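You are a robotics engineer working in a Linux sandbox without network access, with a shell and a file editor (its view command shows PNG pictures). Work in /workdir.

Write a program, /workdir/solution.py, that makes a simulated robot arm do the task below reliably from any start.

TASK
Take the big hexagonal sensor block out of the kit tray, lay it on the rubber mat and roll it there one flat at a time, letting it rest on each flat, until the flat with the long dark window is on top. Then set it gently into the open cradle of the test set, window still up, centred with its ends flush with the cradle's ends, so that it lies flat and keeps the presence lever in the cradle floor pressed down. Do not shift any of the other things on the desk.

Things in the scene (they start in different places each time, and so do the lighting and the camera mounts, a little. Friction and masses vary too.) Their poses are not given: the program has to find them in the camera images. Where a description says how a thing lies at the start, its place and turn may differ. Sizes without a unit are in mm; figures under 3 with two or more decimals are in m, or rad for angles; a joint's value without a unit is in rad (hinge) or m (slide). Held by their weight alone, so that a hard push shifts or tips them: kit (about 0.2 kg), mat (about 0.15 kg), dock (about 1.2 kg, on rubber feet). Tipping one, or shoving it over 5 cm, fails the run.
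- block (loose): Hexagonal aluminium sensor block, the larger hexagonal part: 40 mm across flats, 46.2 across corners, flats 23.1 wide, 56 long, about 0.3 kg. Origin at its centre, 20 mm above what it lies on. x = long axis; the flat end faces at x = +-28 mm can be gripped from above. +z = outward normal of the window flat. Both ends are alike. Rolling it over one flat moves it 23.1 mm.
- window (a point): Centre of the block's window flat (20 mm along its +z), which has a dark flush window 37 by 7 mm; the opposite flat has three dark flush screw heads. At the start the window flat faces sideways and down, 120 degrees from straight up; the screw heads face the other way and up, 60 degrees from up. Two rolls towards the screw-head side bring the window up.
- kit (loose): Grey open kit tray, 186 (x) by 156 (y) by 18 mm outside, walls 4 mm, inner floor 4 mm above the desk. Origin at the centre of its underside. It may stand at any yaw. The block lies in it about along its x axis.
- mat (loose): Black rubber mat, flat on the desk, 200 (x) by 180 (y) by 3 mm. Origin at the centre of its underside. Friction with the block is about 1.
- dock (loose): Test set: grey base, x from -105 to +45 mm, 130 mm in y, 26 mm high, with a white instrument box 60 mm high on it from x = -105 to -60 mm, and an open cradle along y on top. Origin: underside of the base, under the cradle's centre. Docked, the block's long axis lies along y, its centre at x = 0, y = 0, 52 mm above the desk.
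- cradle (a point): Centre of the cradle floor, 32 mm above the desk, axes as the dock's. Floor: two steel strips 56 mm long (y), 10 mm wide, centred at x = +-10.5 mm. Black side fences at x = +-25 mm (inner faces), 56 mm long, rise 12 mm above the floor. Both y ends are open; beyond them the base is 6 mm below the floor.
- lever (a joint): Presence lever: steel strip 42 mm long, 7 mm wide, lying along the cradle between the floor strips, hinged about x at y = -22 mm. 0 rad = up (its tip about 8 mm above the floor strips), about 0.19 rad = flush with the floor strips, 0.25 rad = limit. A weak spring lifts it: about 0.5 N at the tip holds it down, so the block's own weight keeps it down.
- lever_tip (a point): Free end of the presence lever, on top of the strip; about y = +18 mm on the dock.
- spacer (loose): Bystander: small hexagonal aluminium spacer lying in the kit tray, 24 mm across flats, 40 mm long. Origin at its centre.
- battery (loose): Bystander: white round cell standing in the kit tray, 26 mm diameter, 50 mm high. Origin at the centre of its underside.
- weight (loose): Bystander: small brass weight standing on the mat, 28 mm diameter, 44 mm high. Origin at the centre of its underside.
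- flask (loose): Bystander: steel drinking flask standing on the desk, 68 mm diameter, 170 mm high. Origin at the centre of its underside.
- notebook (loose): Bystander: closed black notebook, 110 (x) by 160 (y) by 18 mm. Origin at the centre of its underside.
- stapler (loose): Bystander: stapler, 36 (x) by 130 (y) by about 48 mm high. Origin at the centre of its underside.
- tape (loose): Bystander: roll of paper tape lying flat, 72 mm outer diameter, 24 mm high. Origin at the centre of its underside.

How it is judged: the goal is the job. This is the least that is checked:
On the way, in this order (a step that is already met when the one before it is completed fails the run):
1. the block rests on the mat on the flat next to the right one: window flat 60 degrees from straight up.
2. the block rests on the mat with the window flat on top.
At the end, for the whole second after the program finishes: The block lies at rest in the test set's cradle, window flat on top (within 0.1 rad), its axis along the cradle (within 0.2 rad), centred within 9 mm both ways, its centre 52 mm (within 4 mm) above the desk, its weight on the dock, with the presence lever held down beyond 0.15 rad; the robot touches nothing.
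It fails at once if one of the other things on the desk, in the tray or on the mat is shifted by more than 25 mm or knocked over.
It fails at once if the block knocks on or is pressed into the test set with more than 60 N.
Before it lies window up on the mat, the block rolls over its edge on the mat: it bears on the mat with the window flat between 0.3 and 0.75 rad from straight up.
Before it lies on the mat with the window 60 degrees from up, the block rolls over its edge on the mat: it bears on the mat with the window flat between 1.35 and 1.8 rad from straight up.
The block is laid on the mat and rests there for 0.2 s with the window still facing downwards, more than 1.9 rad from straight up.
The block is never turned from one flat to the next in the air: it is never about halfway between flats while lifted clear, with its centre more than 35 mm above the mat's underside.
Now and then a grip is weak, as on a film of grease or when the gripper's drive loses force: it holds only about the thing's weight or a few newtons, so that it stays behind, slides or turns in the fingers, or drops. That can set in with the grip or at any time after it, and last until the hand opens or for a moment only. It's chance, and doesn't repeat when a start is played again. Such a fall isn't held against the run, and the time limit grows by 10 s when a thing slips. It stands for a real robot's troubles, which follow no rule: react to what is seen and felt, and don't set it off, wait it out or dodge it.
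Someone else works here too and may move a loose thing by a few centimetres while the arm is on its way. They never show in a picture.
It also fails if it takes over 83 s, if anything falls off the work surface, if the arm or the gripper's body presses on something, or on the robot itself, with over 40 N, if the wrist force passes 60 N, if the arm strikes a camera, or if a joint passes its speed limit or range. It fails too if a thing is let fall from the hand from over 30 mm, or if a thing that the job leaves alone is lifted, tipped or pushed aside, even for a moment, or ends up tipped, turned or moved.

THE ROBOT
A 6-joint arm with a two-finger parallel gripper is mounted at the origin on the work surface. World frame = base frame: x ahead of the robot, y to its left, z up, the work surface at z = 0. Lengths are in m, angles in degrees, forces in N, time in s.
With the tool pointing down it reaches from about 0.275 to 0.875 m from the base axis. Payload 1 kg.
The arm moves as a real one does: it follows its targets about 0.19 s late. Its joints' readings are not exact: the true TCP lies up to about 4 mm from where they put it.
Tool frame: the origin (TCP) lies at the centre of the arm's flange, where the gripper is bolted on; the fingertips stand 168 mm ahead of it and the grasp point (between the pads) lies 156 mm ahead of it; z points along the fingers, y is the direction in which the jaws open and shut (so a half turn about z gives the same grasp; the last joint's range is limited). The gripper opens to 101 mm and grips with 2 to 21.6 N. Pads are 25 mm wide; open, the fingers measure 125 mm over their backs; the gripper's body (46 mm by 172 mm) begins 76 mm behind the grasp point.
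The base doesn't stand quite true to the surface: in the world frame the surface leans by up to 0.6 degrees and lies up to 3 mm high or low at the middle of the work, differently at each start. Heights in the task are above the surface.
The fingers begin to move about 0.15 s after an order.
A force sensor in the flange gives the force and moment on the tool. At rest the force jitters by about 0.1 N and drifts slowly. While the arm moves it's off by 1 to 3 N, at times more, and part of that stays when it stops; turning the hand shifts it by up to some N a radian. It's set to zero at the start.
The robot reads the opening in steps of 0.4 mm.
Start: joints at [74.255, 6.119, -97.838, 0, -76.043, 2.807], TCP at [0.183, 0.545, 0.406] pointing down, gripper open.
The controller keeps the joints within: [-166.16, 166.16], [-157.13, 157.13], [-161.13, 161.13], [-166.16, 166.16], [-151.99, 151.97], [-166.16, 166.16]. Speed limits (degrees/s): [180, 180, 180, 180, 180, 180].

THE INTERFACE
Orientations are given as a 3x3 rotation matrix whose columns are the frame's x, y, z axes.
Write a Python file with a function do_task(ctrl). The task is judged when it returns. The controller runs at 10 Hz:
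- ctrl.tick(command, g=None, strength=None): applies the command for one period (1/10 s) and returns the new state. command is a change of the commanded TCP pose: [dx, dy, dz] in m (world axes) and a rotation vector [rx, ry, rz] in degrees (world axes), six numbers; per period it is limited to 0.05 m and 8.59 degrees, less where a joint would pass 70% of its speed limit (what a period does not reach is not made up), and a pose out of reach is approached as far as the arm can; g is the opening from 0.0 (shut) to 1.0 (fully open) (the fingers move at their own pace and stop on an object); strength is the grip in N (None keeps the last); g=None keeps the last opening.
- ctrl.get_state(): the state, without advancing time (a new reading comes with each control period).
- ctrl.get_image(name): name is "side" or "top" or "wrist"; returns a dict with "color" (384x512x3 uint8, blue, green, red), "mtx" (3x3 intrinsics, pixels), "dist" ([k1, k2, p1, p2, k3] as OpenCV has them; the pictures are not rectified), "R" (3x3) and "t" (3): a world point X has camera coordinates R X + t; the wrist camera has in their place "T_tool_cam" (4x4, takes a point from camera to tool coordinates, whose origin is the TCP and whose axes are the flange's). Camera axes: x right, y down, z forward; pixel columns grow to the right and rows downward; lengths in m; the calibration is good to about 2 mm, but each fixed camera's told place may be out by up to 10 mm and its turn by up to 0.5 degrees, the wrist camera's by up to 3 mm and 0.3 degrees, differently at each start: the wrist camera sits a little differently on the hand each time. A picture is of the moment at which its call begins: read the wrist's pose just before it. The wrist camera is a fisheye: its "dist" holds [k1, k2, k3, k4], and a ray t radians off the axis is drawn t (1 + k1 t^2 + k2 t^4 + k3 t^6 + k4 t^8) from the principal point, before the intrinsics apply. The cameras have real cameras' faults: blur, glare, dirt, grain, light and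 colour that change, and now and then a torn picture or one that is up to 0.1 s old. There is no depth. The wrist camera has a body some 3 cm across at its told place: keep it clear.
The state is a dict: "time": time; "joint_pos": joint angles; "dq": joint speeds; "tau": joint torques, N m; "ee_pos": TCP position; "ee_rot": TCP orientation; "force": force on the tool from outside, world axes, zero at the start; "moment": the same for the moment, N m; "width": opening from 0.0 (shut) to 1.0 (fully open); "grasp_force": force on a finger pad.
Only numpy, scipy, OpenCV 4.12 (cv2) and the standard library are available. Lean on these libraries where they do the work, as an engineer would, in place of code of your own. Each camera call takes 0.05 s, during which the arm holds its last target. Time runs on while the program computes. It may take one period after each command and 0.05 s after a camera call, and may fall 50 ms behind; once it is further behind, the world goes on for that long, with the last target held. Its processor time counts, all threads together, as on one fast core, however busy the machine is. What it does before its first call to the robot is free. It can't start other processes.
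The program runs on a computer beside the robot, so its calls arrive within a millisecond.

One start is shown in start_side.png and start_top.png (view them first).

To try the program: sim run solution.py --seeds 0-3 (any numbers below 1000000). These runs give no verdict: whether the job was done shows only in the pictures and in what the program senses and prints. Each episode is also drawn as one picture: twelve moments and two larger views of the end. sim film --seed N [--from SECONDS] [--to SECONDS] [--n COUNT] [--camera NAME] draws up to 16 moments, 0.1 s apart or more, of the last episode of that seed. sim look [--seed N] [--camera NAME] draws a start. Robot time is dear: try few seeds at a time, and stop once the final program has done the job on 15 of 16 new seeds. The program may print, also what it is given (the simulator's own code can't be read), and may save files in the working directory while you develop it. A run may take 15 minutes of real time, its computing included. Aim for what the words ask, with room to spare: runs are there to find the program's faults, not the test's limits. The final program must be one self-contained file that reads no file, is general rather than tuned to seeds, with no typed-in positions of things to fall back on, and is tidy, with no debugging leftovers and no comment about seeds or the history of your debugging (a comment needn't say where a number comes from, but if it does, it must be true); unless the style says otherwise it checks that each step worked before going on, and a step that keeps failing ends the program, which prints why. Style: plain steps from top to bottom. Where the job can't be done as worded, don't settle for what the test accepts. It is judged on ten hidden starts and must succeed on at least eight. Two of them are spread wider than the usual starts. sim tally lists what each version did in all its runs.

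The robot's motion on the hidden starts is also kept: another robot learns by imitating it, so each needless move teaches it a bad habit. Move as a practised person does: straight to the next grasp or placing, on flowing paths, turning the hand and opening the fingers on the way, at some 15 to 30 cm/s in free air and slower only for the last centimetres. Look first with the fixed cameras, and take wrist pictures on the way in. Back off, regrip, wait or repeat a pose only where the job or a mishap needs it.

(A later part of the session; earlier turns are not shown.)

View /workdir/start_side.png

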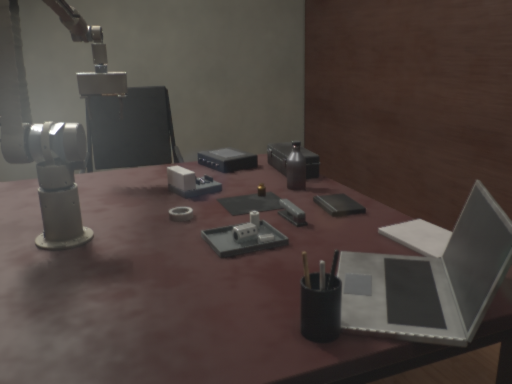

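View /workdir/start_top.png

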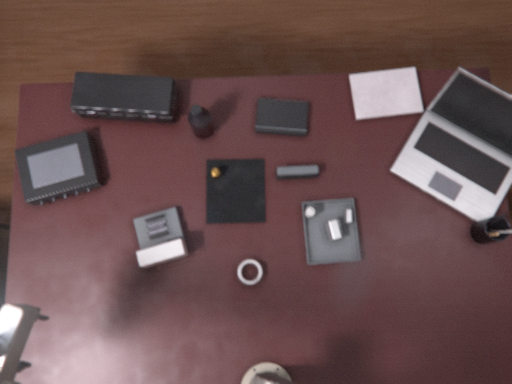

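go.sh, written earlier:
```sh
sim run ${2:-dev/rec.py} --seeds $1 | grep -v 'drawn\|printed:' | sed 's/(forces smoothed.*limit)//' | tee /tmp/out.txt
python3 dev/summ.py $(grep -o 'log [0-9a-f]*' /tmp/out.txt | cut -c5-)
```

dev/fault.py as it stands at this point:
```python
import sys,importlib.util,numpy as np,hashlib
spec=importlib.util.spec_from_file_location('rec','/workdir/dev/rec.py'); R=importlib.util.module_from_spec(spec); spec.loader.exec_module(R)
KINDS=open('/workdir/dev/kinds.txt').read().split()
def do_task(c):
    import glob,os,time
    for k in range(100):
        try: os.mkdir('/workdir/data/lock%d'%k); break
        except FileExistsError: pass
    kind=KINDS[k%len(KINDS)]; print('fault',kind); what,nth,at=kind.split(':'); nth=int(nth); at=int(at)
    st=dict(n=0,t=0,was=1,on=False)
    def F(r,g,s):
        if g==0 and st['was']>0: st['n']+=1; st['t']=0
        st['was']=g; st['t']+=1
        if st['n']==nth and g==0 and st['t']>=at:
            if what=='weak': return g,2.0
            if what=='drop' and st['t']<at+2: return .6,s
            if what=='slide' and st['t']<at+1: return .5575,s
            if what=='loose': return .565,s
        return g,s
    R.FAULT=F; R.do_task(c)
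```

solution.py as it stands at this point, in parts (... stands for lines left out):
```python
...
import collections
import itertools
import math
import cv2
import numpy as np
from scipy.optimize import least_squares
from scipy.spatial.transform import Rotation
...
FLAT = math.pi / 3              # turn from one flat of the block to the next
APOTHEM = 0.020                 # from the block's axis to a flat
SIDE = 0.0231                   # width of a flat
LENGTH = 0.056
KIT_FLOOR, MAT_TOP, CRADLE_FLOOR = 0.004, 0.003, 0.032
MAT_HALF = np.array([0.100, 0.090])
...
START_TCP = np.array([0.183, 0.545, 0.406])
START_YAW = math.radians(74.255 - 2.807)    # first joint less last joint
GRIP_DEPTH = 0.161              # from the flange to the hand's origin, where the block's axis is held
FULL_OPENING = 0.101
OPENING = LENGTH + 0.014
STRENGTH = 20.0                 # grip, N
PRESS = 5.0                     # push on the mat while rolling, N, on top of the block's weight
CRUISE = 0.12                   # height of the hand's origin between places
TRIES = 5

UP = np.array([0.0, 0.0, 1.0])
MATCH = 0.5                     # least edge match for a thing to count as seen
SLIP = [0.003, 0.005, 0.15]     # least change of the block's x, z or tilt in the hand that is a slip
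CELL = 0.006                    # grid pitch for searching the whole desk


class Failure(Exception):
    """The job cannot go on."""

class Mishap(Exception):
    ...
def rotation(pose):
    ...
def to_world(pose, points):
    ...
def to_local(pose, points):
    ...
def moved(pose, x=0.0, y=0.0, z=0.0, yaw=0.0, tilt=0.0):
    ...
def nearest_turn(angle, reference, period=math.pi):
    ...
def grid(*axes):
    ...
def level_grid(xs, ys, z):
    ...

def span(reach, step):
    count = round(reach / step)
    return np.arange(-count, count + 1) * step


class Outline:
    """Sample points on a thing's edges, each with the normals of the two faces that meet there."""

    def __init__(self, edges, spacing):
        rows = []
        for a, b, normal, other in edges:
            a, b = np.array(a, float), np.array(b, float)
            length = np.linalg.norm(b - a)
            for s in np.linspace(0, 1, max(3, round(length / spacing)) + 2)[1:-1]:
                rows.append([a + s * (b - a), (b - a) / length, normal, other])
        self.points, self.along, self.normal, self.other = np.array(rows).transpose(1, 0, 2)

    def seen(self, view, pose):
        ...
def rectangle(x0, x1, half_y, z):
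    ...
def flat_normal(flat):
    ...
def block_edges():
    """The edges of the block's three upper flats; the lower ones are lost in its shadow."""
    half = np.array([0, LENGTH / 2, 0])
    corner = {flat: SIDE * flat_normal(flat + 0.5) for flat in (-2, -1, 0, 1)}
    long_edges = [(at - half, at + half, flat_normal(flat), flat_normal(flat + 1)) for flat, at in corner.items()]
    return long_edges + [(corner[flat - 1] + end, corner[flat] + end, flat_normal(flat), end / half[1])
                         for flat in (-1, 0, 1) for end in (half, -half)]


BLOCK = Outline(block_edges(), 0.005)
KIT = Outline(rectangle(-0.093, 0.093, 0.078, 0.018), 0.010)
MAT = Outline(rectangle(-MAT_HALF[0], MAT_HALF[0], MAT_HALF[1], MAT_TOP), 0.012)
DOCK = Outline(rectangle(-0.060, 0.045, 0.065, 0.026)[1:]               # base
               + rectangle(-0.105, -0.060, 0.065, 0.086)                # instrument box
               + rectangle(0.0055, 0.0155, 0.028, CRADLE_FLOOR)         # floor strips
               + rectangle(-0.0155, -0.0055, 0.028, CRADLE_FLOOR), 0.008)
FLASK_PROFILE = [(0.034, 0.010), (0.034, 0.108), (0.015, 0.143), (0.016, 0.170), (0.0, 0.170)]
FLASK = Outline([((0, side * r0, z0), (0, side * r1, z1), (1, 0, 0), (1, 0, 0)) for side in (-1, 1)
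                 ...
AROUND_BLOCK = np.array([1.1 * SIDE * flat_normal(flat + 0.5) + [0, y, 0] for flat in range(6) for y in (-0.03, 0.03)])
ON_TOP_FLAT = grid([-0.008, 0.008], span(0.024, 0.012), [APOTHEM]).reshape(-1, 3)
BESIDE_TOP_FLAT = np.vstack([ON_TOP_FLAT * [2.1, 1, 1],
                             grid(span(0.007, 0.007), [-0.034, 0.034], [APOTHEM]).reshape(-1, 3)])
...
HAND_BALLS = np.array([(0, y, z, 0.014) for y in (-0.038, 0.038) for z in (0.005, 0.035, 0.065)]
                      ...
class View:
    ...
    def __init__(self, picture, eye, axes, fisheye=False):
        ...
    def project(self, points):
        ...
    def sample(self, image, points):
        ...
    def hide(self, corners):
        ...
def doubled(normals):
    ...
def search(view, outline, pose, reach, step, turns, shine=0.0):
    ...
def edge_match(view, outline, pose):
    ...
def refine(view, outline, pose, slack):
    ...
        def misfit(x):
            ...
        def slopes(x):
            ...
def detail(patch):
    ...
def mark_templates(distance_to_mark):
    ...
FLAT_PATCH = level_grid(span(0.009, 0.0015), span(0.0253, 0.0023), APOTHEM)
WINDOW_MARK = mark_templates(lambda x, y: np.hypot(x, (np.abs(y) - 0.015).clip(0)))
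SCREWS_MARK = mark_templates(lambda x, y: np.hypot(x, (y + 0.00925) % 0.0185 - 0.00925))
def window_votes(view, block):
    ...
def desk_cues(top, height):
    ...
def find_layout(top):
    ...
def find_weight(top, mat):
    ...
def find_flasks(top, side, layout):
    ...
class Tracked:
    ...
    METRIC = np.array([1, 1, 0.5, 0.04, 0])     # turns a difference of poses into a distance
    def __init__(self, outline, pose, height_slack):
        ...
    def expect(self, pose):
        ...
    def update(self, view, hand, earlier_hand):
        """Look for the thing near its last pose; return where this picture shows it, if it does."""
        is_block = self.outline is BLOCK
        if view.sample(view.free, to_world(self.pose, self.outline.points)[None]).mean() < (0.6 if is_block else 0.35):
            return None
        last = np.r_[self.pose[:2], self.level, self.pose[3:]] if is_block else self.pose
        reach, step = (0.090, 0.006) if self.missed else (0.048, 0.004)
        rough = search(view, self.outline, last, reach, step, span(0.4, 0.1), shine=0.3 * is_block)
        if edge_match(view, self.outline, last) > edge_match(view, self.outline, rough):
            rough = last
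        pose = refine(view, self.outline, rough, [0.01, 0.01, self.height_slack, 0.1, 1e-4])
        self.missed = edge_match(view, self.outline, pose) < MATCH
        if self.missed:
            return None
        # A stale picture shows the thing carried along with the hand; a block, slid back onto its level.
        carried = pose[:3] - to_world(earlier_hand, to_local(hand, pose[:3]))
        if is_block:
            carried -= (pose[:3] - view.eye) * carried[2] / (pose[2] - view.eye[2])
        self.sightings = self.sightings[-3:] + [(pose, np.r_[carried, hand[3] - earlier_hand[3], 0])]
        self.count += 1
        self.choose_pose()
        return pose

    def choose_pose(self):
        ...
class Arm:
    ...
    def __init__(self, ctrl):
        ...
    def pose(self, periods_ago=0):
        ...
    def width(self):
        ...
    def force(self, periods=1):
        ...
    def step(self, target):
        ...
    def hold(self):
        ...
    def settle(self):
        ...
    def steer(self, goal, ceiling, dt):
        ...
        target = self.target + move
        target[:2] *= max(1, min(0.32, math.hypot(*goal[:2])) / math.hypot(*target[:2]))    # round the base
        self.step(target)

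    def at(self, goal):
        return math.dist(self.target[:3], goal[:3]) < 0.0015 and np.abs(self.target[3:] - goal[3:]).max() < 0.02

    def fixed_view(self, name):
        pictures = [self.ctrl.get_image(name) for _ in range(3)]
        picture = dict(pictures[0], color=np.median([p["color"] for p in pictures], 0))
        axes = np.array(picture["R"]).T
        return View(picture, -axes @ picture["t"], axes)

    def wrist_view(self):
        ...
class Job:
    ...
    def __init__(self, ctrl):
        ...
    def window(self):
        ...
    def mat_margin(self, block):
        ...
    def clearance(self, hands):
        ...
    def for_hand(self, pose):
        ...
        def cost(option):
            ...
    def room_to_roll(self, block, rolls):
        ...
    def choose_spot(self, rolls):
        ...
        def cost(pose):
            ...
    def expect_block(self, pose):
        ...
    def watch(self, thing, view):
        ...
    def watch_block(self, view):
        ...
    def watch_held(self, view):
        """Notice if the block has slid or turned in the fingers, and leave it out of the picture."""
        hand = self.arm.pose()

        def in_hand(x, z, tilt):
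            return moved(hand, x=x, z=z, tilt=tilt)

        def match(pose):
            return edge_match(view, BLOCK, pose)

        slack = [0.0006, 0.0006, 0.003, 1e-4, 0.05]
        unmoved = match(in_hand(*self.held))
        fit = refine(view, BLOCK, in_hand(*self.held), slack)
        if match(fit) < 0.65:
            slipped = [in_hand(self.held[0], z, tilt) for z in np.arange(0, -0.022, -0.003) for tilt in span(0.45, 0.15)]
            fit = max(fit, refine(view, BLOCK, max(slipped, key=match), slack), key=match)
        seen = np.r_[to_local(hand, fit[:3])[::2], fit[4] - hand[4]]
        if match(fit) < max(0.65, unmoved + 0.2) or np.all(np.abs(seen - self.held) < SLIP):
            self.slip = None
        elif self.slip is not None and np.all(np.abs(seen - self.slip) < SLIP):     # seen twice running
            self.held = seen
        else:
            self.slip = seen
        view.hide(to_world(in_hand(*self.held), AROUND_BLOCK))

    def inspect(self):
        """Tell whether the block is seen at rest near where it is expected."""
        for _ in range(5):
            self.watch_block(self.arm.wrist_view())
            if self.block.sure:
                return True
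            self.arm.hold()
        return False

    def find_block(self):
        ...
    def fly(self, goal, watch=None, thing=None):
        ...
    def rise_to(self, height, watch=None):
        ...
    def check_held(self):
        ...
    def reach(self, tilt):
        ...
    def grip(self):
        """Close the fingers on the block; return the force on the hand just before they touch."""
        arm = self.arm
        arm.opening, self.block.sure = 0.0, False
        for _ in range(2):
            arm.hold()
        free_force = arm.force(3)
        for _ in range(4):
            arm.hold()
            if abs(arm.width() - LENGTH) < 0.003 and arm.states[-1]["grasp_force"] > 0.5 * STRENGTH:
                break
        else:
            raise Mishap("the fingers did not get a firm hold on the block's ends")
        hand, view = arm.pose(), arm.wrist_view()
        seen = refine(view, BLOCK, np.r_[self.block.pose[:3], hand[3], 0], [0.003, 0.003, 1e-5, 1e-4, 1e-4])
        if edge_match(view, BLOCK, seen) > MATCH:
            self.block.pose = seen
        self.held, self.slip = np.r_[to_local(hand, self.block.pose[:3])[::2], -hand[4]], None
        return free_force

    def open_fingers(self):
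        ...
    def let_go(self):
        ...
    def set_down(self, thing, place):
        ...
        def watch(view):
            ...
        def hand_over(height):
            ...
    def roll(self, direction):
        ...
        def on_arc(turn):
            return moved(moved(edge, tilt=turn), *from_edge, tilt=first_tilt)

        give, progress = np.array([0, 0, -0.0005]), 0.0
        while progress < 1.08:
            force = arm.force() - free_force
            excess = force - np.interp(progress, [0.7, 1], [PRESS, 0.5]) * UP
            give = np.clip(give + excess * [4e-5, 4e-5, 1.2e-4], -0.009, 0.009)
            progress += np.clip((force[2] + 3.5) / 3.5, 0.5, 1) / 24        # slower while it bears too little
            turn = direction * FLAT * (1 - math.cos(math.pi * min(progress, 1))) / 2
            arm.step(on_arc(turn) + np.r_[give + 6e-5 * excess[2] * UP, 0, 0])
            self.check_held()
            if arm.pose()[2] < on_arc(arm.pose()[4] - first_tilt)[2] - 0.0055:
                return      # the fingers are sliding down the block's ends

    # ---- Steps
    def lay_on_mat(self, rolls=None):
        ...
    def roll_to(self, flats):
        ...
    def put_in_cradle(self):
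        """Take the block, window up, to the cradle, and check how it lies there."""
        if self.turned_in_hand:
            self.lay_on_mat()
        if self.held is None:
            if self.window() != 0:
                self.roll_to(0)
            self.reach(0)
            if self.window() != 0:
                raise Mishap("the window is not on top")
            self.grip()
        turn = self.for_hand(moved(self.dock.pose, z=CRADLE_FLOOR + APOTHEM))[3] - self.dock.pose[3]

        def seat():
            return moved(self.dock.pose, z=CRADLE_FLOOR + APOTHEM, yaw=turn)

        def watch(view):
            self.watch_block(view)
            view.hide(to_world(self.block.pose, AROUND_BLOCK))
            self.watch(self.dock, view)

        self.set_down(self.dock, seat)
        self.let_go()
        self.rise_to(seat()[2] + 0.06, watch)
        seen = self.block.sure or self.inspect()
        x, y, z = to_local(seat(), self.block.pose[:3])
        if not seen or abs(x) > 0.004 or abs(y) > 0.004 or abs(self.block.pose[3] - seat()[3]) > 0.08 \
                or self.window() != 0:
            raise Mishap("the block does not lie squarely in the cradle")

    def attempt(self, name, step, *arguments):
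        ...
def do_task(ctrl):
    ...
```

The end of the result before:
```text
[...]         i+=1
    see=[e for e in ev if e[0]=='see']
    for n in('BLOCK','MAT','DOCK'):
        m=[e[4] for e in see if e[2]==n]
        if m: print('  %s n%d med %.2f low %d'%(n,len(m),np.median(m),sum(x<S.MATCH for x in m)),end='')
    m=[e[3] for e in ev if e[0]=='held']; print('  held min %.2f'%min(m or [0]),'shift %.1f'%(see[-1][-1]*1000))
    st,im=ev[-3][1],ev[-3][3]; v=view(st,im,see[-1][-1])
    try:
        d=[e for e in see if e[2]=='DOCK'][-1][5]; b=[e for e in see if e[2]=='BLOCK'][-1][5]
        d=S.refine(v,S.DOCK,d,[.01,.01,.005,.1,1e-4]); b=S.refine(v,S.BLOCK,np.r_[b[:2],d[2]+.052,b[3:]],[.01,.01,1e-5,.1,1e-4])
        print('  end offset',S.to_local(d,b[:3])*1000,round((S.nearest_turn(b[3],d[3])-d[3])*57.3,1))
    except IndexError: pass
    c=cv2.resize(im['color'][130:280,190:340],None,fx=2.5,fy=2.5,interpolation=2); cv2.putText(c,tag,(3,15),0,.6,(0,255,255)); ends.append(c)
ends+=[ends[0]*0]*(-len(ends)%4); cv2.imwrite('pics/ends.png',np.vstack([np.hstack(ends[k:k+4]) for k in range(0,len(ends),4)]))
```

```bash
cd /workdir && cat dev/show.py | head -60; ls data/run_*.00 | wc -l; cat > dev/stats.py <<'E'
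import sys,glob,os,numpy as np
sys.path[:0]=['.','dev']; import solution as S; from show import *
for f in sorted(glob.glob('data/run_*.00'),key=os.path.getmtime)[-26:]:
    tag=f[9:13]
    try: ev=load(tag)
    except Exception as e: print(tag,'bad'); continue
    see=[e for e in ev if e[0]=='see']
    s=tag
    for n in('MAT','DOCK'):
        L=[e for e in see if e[2]==n]
        if not L: continue
        end=L[-1][5]
        good=[e[4] for e in L if np.linalg.norm(e[3][:2]-end[:2])<.004]; bad=[e[4] for e in L if np.linalg.norm(e[3][:2]-end[:2])>=.008]
        s+=' | %s good n%d min %.2f med %.2f; off %s'%(n,len(good),min(good or [0]),np.median(good or [0]),' '.join('%.2f'%b for b in bad))
    print(s)
E
python3 dev/stats.py
```

```text
import sys,pickle,numpy as np,cv2
sys.path.insert(0,'.'); import solution as S
np.set_printoptions(precision=1,suppress=True,linewidth=220)
U=np.array([1000,1000,1000,57.3,57.3])
def load(tag):
    import glob
    return pickle.loads(b''.join(open(f,'rb').read() for f in sorted(glob.glob('data/run_%s.*'%tag))))
def hand(st):
    a=S.Arm.__new__(S.Arm); a.states=[st]; a.target=np.zeros(5); return a.pose()
def view(st,im,shift=0):
    a=S.Arm.__new__(S.Arm); a.camera_shift=shift; a.states=[st]
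    a.ctrl=type('C',(),dict(get_state=lambda s:st,get_image=lambda s,n:im))(); return a.wrist_view()
if __name__=='__main__':
  ev=load(sys.argv[1]); t0,t1=map(float,sys.argv[2:4]); mode=sys.argv[4] if len(sys.argv)>4 else 'ts'
  tiles=[]
  for e in ev:
    t=e[1]['time'] if isinstance(e[1],dict) else e[1]
    if e[0]=='img': cur=e
    if not t0<=t<=t1: continue
    if e[0]=='tick' and 't' in mode: print('%.2f'%t,e[4],hand(e[1])*U,'F',e[1]['force'],'w %.1f g %.1f'%(e[1]['width']*101,e[1]['grasp_force']))
    if e[0]=='call': print('==',e[1:])
    if e[0]=='see' and 's' in mode: print('      ',t,e[2],e[3]*U,'m %.2f'%e[4],e[6],e[7] if e[2]=='BLOCK' else '')
    if e[0]=='held' and 's' in mode: print('      ',t,'held',S.to_local(e[4],e[2][:3])*1000,round((e[2][4]-e[4][4])*57.3,1),'m %.2f'%e[3],e[5]*[1000,1000,57.3])
    if e[0] in('see','held'):
        if not tiles or tiles[-1][0] is not cur: tiles.append([cur,[],e[-1]])
        tiles[-1][1].append((getattr(S,e[2]),e[3]) if e[0]=='see' else (S.BLOCK,e[2]))
  if tiles:
    out=[]
    for i in np.unique(np.linspace(0,len(tiles)-1,24).round().astype(int)):
        cur,fits,sh=tiles[i]; v=view(cur[1],cur[3],sh); c=cv2.resize(cur[3]['color'],None,fx=2,fy=2,interpolation=2)
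        for o,p in fits:
            for u in v.project(S.to_world(p,o.seen(v,p)[0])): cv2.circle(c,tuple((u*2+.5).round().astype(int)),0,(0,0,255),-1)
        c=c[260:600,360:700].copy(); cv2.putText(c,'%.2f'%cur[1]['time'],(3,15),0,.5,(0,255,255)); out.append(c)
    out+=[out[0]*0]*(-len(out)%6)
    cv2.imwrite('pics/a.png',np.vstack([np.hstack(out[k:k+6]) for k in range(0,len(out),6)]))
31
c48d | MAT good n8 min 0.82 med 0.86; off  | DOCK good n7 min 0.81 med 0.93; off 0.88 0.94 0.95
dfa2 | MAT good n8 min 0.93 med 0.94; off 0.95 | DOCK good n6 min 0.75 med 0.87; off 
045b | MAT good n7 min 0.87 med 0.90; off 0.93 | DOCK good n9 min 0.81 med 0.89; off 0.91
e8b5 | MAT good n7 min 0.75 med 0.77; off 0.79 0.70 | DOCK good n5 min 0.91 med 0.95; off 0.96
7272 | MAT good n7 min 0.88 med 0.90; off 0.93 | DOCK good n5 min 0.85 med 0.90; off 
b11e | MAT good n9 min 0.80 med 0.90; off 0.91 | DOCK good n7 min 0.88 med 0.91; off 0.92 0.77
4a79 | MAT good n8 min 0.67 med 0.89; off 0.86 | DOCK good n9 min 0.84 med 0.93; off 0.88
cf0d | MAT good n6 min 0.69 med 0.81; off 0.79 0.86 | DOCK good n8 min 0.67 med 0.88; off 0.74
ecde | MAT good n5 min 0.86 med 0.89; off 0.93 0.93 0.91 0.89 | DOCK good n7 min 0.75 med 0.84; off 0.61 0.85
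2f8a | MAT good n6 min 0.81 med 0.86; off 0.84 0.87 0.93 | DOCK good n7 min 0.87 med 0.92; off 
28ba | MAT good n6 min 0.72 med 0.75; off 0.73 0.75 0.77 | DOCK good n9 min 0.73 med 0.91; off 0.82
3c48 | MAT good n9 min 0.81 med 0.88; off 0.83 0.86 0.87 | DOCK good n6 min 0.68 med 0.90; off 0.71 0.71
f932 | MAT good n8 min 0.79 med 0.87; off 0.44 0.90 | DOCK good n9 min 0.86 med 0.90; off 0.87 0.90
4ae9 | MAT good n6 min 0.67 med 0.74; off 0.82 0.71 | DOCK good n7 min 0.59 med 0.84; off 0.86 0.88
dbfd | MAT good n8 min 0.57 med 0.72; off  | DOCK good n7 min 0.82 med 0.84; off 0.64 0.77 0.88
fe97 | MAT good n8 min 0.81 med 0.86; off 0.91 | DOCK good n6 min 0.77 med 0.89; off 0.67 0.82 0.87
c217 | MAT good n7 min 0.88 med 0.91; off 0.94 0.95 | DOCK good n8 min 0.73 med 0.88; off 0.82 0.90
bcb3 | MAT good n6 min 0.83 med 0.84; off 0.81 0.83 0.59 | DOCK good n7 min 0.82 med 0.90; off 0.89
3a88 | MAT good n9 min 0.46 med 0.66; off 0.64 | DOCK good n6 min 0.85 med 0.87; off 0.92 0.89 0.87
cba0 | MAT good n9 min 0.33 med 0.52; off 0.22 | DOCK good n8 min 0.74 med 0.80; off 0.85
b88e | MAT good n8 min 0.78 med 0.84; off 0.80 0.86 | DOCK good n9 min 0.25 med 0.52; off 0.45 0.79
9f6f | MAT good n13 min 0.42 med 0.58; off 0.57 0.57 0.52 | DOCK good n12 min 0.69 med 0.83; off 0.74 0.71 0.72
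e29a | MAT good n6 min 0.84 med 0.86; off 0.88 0.82 | DOCK good n8 min 0.84 med 0.92; off 0.94
9ef7 | MAT good n7 min 0.76 med 0.80; off 0.83 0.79 | DOCK good n8 min 0.82 med 0.87; off 0.86
a3f3 | MAT good n12 min 0.70 med 0.73; off 0.80 0.61 | DOCK good n9 min 0.83 med 0.86; off 
e9dc | MAT good n5 min 0.82 med 0.85; off 0.72 0.81 0.89 0.90 | DOCK good n6 min 0.79 med 0.88; off 0.57 0.90 0.89 0.90
```

```bash
cd /workdir && cp solution.py dev/solution_prev.py && python3 - <<'E'
s=open('solution.py').read()
def rep(a,b):
    global s
    assert s.count(a)==1,a
    s=s.replace(a,b)
rep("""MATCH = 0.5                     # least edge match for a thing to count as seen
""","")
rep('''    """Sample points on a thing's edges, each with the normals of the two faces that meet there."""

    def __init__(self, edges, spacing):
        rows = []
''','''    """Sample points on a thing's edges, each with the normals of the two faces that meet there."""

    def __init__(self, edges, spacing, least_match=0.5):
        self.least_match = least_match      # edge match at which the thing counts as seen
        rows = []
''')
rep("MAT_HALF[1], MAT_TOP), 0.012)","MAT_HALF[1], MAT_TOP), 0.012, least_match=0.35)")
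rep("0.028, CRADLE_FLOOR), 0.008)\nFLASK","0.028, CRADLE_FLOOR), 0.008, least_match=0.45)\nFLASK")
rep("pose) < MATCH","pose) < self.outline.least_match")
rep("seen) > MATCH","seen) > BLOCK.least_match")
rep("""    def fixed_view(self, name):
        pictures = [self.ctrl.get_image(name) for _ in range(3)]""","""    def fixed_view(self, name, count=3):
        pictures = [self.ctrl.get_image(name) for _ in range(count)]""")
rep('''    def inspect(self):
''','''    def check_dock(self):
        """Look from above whether the test set has been moved: a held block may hide it from the wrist."""
        top, last = self.arm.fixed_view("top", count=1), self.dock.pose
        pose = search(top, DOCK, last, 0.050, 0.005, span(0.3, 0.075))
        if edge_match(top, DOCK, pose) > max(DOCK.least_match, edge_match(top, DOCK, last) + 0.2):
            self.dock.expect(pose)

    def inspect(self):
''')
rep("""                self.roll_to(0)
            self.reach(0)
""","""                self.roll_to(0)
            self.check_dock()
            self.reach(0)
""")
rep("""            if arm.pose()[2] < on_arc(arm.pose()[4] - first_tilt)[2] - 0.0055:
                return      # the fingers are sliding down the block's ends
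""","""            if arm.pose()[2] < on_arc(arm.pose()[4] - first_tilt)[2] - 0.0055:
                # The fingers are sliding down the block's ends: stop them short of the mat.
                return arm.step(np.r_[arm.pose()[:3] + 0.004 * UP, arm.target[3:]])
""")
rep("""            slipped = [in_hand(self.held[0], z, tilt) for z in np.arange(0, -0.022, -0.003) for tilt in span(0.45, 0.15)]""",
"""            slipped = [in_hand(self.held[0], z, tilt)
                       for z in np.arange(0, -0.022, -0.003) for tilt in span(0.45, 0.15)]""")
rep("x, y, z = to_local(seat(), self.block.pose[:3])","x, y, _ = to_local(seat(), self.block.pose[:3])")
open('solution.py','w').write(s)
E
sed -i 's/x<S.MATCH/x<getattr(S,n).least_match/' dev/summ.py
awk 'length>120' solution.py; sed -n 680,692p solution.py; tail -5 solution.py
python3 - <<'E'
import sys,time,numpy as np
sys.path[:0]=['/workdir','/workdir/dev']
import os; os.chdir('/workdir')
import solution as S, glob
from show import *
# offline check of the top-camera search on recorded start pictures with a displaced prior
rng=np.random.default_rng(0)
for f in sorted(glob.glob('data/run_*.00'),key=os.path.getmtime)[-12:]:
    ev=load(f[9:13]); im=ev[0][3]; ax=np.array(im['R']).T; top=S.View(im,-ax@im['t'],ax)
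    d=S.find_layout(top)[2]; last=d+np.r_[rng.uniform(-.035,.035,2),0,rng.uniform(-.2,.2),0]
    t=time.process_time(); p=S.search(top,S.DOCK,last,.05,.005,S.span(.3,.075)); t=time.process_time()-t
    print(f[9:13],((p-d)*U)[[0,1,3]],'%.2f %.2f true %.2f'%(S.edge_match(top,S.DOCK,p),S.edge_match(top,S.DOCK,last),S.edge_match(top,S.DOCK,d)),'%.0f ms'%(t*1e3))
E
```

```text
            arm.steer(aim, 0.21 if over_flask else CRUISE, 0.15 if looking else 0.1)
            self.check_held()
            if np.linalg.norm(arm.force() - usual_force) > 14:
                arm.velocity[:], self.block.sure = 0, False
                arm.step(np.r_[arm.pose(1)[:3] + 0.01 * UP, arm.target[3:]])
                raise Mishap("the hand ran into something")
        raise Mishap("the hand did not get there")

    def rise_to(self, height, watch=None):
        """Come to a stop, no lower than this height."""
        goal = self.arm.target + 0.15 * self.arm.velocity
        goal[2] = max(goal[2], self.arm.target[2], height)
        self.fly(lambda: goal, watch)
        job.attempt("roll the window to the top", job.roll_to, 0)
        job.attempt("set the block into the cradle", job.put_in_cradle)
        print("The block lies in the cradle, window up.")
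    except Failure as reason:
        print(f"Stopped: {reason}.")
dbfd [-0.4  3.9  2.4] 0.62 0.20 true 0.63 16 ms
fe97 [ 1.2 -3.1 -3.4] 0.80 -0.00 true 0.81 16 ms
c217 [-2.5  1.1  1. ] 0.77 0.14 true 0.79 16 ms
bcb3 [0.5 2.1 1.5] 0.78 0.10 true 0.77 17 ms
3a88 [ 0.  -2.6  1. ] 0.84 0.02 true 0.83 17 ms
cba0 [-2.7  0.4  1. ] 0.79 0.08 true 0.79 17 ms
b88e [ 1.  -0.4 -2.2] 0.80 0.34 true 0.83 16 ms
9f6f [-1.3  1.9 -0.9] 0.85 0.08 true 0.85 17 ms
e29a [-1.9  1.9  2.8] 0.87 0.25 true 0.84 17 ms
9ef7 [-1.3 -2.  -0.8] 0.62 0.20 true 0.67 17 ms
a3f3 [-1.8  2.2  0.2] 0.74 0.27 true 0.76 17 ms
e9dc [ 0.5  1.8 -0.1] 0.82 0.29 true 0.84 17 ms
```

```bash
cd /workdir && rm -f data/run_*; bash dev/go.sh 27,29 2>&1 | tail -30
```

```text
seed 27: ran (29.75 s, 0.5 s of it while the program computed)
  peaks : {'wrist_N': 9.42, 'joint_speed': 0.38}; upsets: ['dock was moved 32 mm at 1.8 s']
    While trying to roll the window to the upper side: the block did not roll with the hand.
    The block lies in the cradle, window up.
    log b88e end 28.3
seed 29: ran (25.28 s, 0.53 s of it while the program computed)
  peaks : {'wrist_N': 8.98, 'joint_speed': 0.45}
    The block lies in the cradle, window up.
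    log cba0 end 23.83
2 run
# b88e grip@5.1 let_go@8.7 grip@10.4 let_go@11.8 grip@13.0 let_go@15.9 grip@18.6 let_go@21.5 grip@23.2 let_go@27.2
  roll r0.53 t-30 N: 6 5 5 5 5 5 4 4 4 3 | shear 2.6 J5 -13 J3 -136
  roll r0.53 t-30 N: 5 6 8 10 11 10 9 9 9 10 10 9 10 11 9 10 11 11 11 10 10 10 10 10 8 6 | shear 4.8 J5 -13 J3 -136
  roll r0.55 t-30 N: 10 8 3 3 6 10 11 11 10 9 9 9 10 9 10 10 11 11 10 11 10 10 10 9 8 7 | shear 5.7 J5 -14 J3 -133
  BLOCK n58 med 0.90 low 0  MAT n10 med 0.85 low 0  DOCK n6 med 0.87 low 0  held min 0.64 shift 2.3
  end offset [-0.6  1.1 52. ] -1.8
# cba0 grip@3.4 let_go@6.9 grip@8.6 let_go@11.5 grip@14.1 let_go@17.1 grip@18.8 let_go@22.8
  roll r0.48 t-30 N: 6 7 9 9 9 7 7 7 7 8 8 9 9 10 9 8 8 10 9 8 9 9 8 8 6 6 | shear 3.5 J5 -41 J3 -130
  roll r0.49 t-30 N: 10 8 7 5 6 7 7 7 8 7 8 9 8 9 9 9 9 9 9 9 9 8 8 8 7 6 | shear 4.9 J5 -40 J3 -129
  BLOCK n52 med 0.74 low 1  MAT n8 med 0.46 low 1  DOCK n9 med 0.81 low 0  held min 0.50 shift 0.4
  end offset [ 1.4  0.  52. ] -1.0
```

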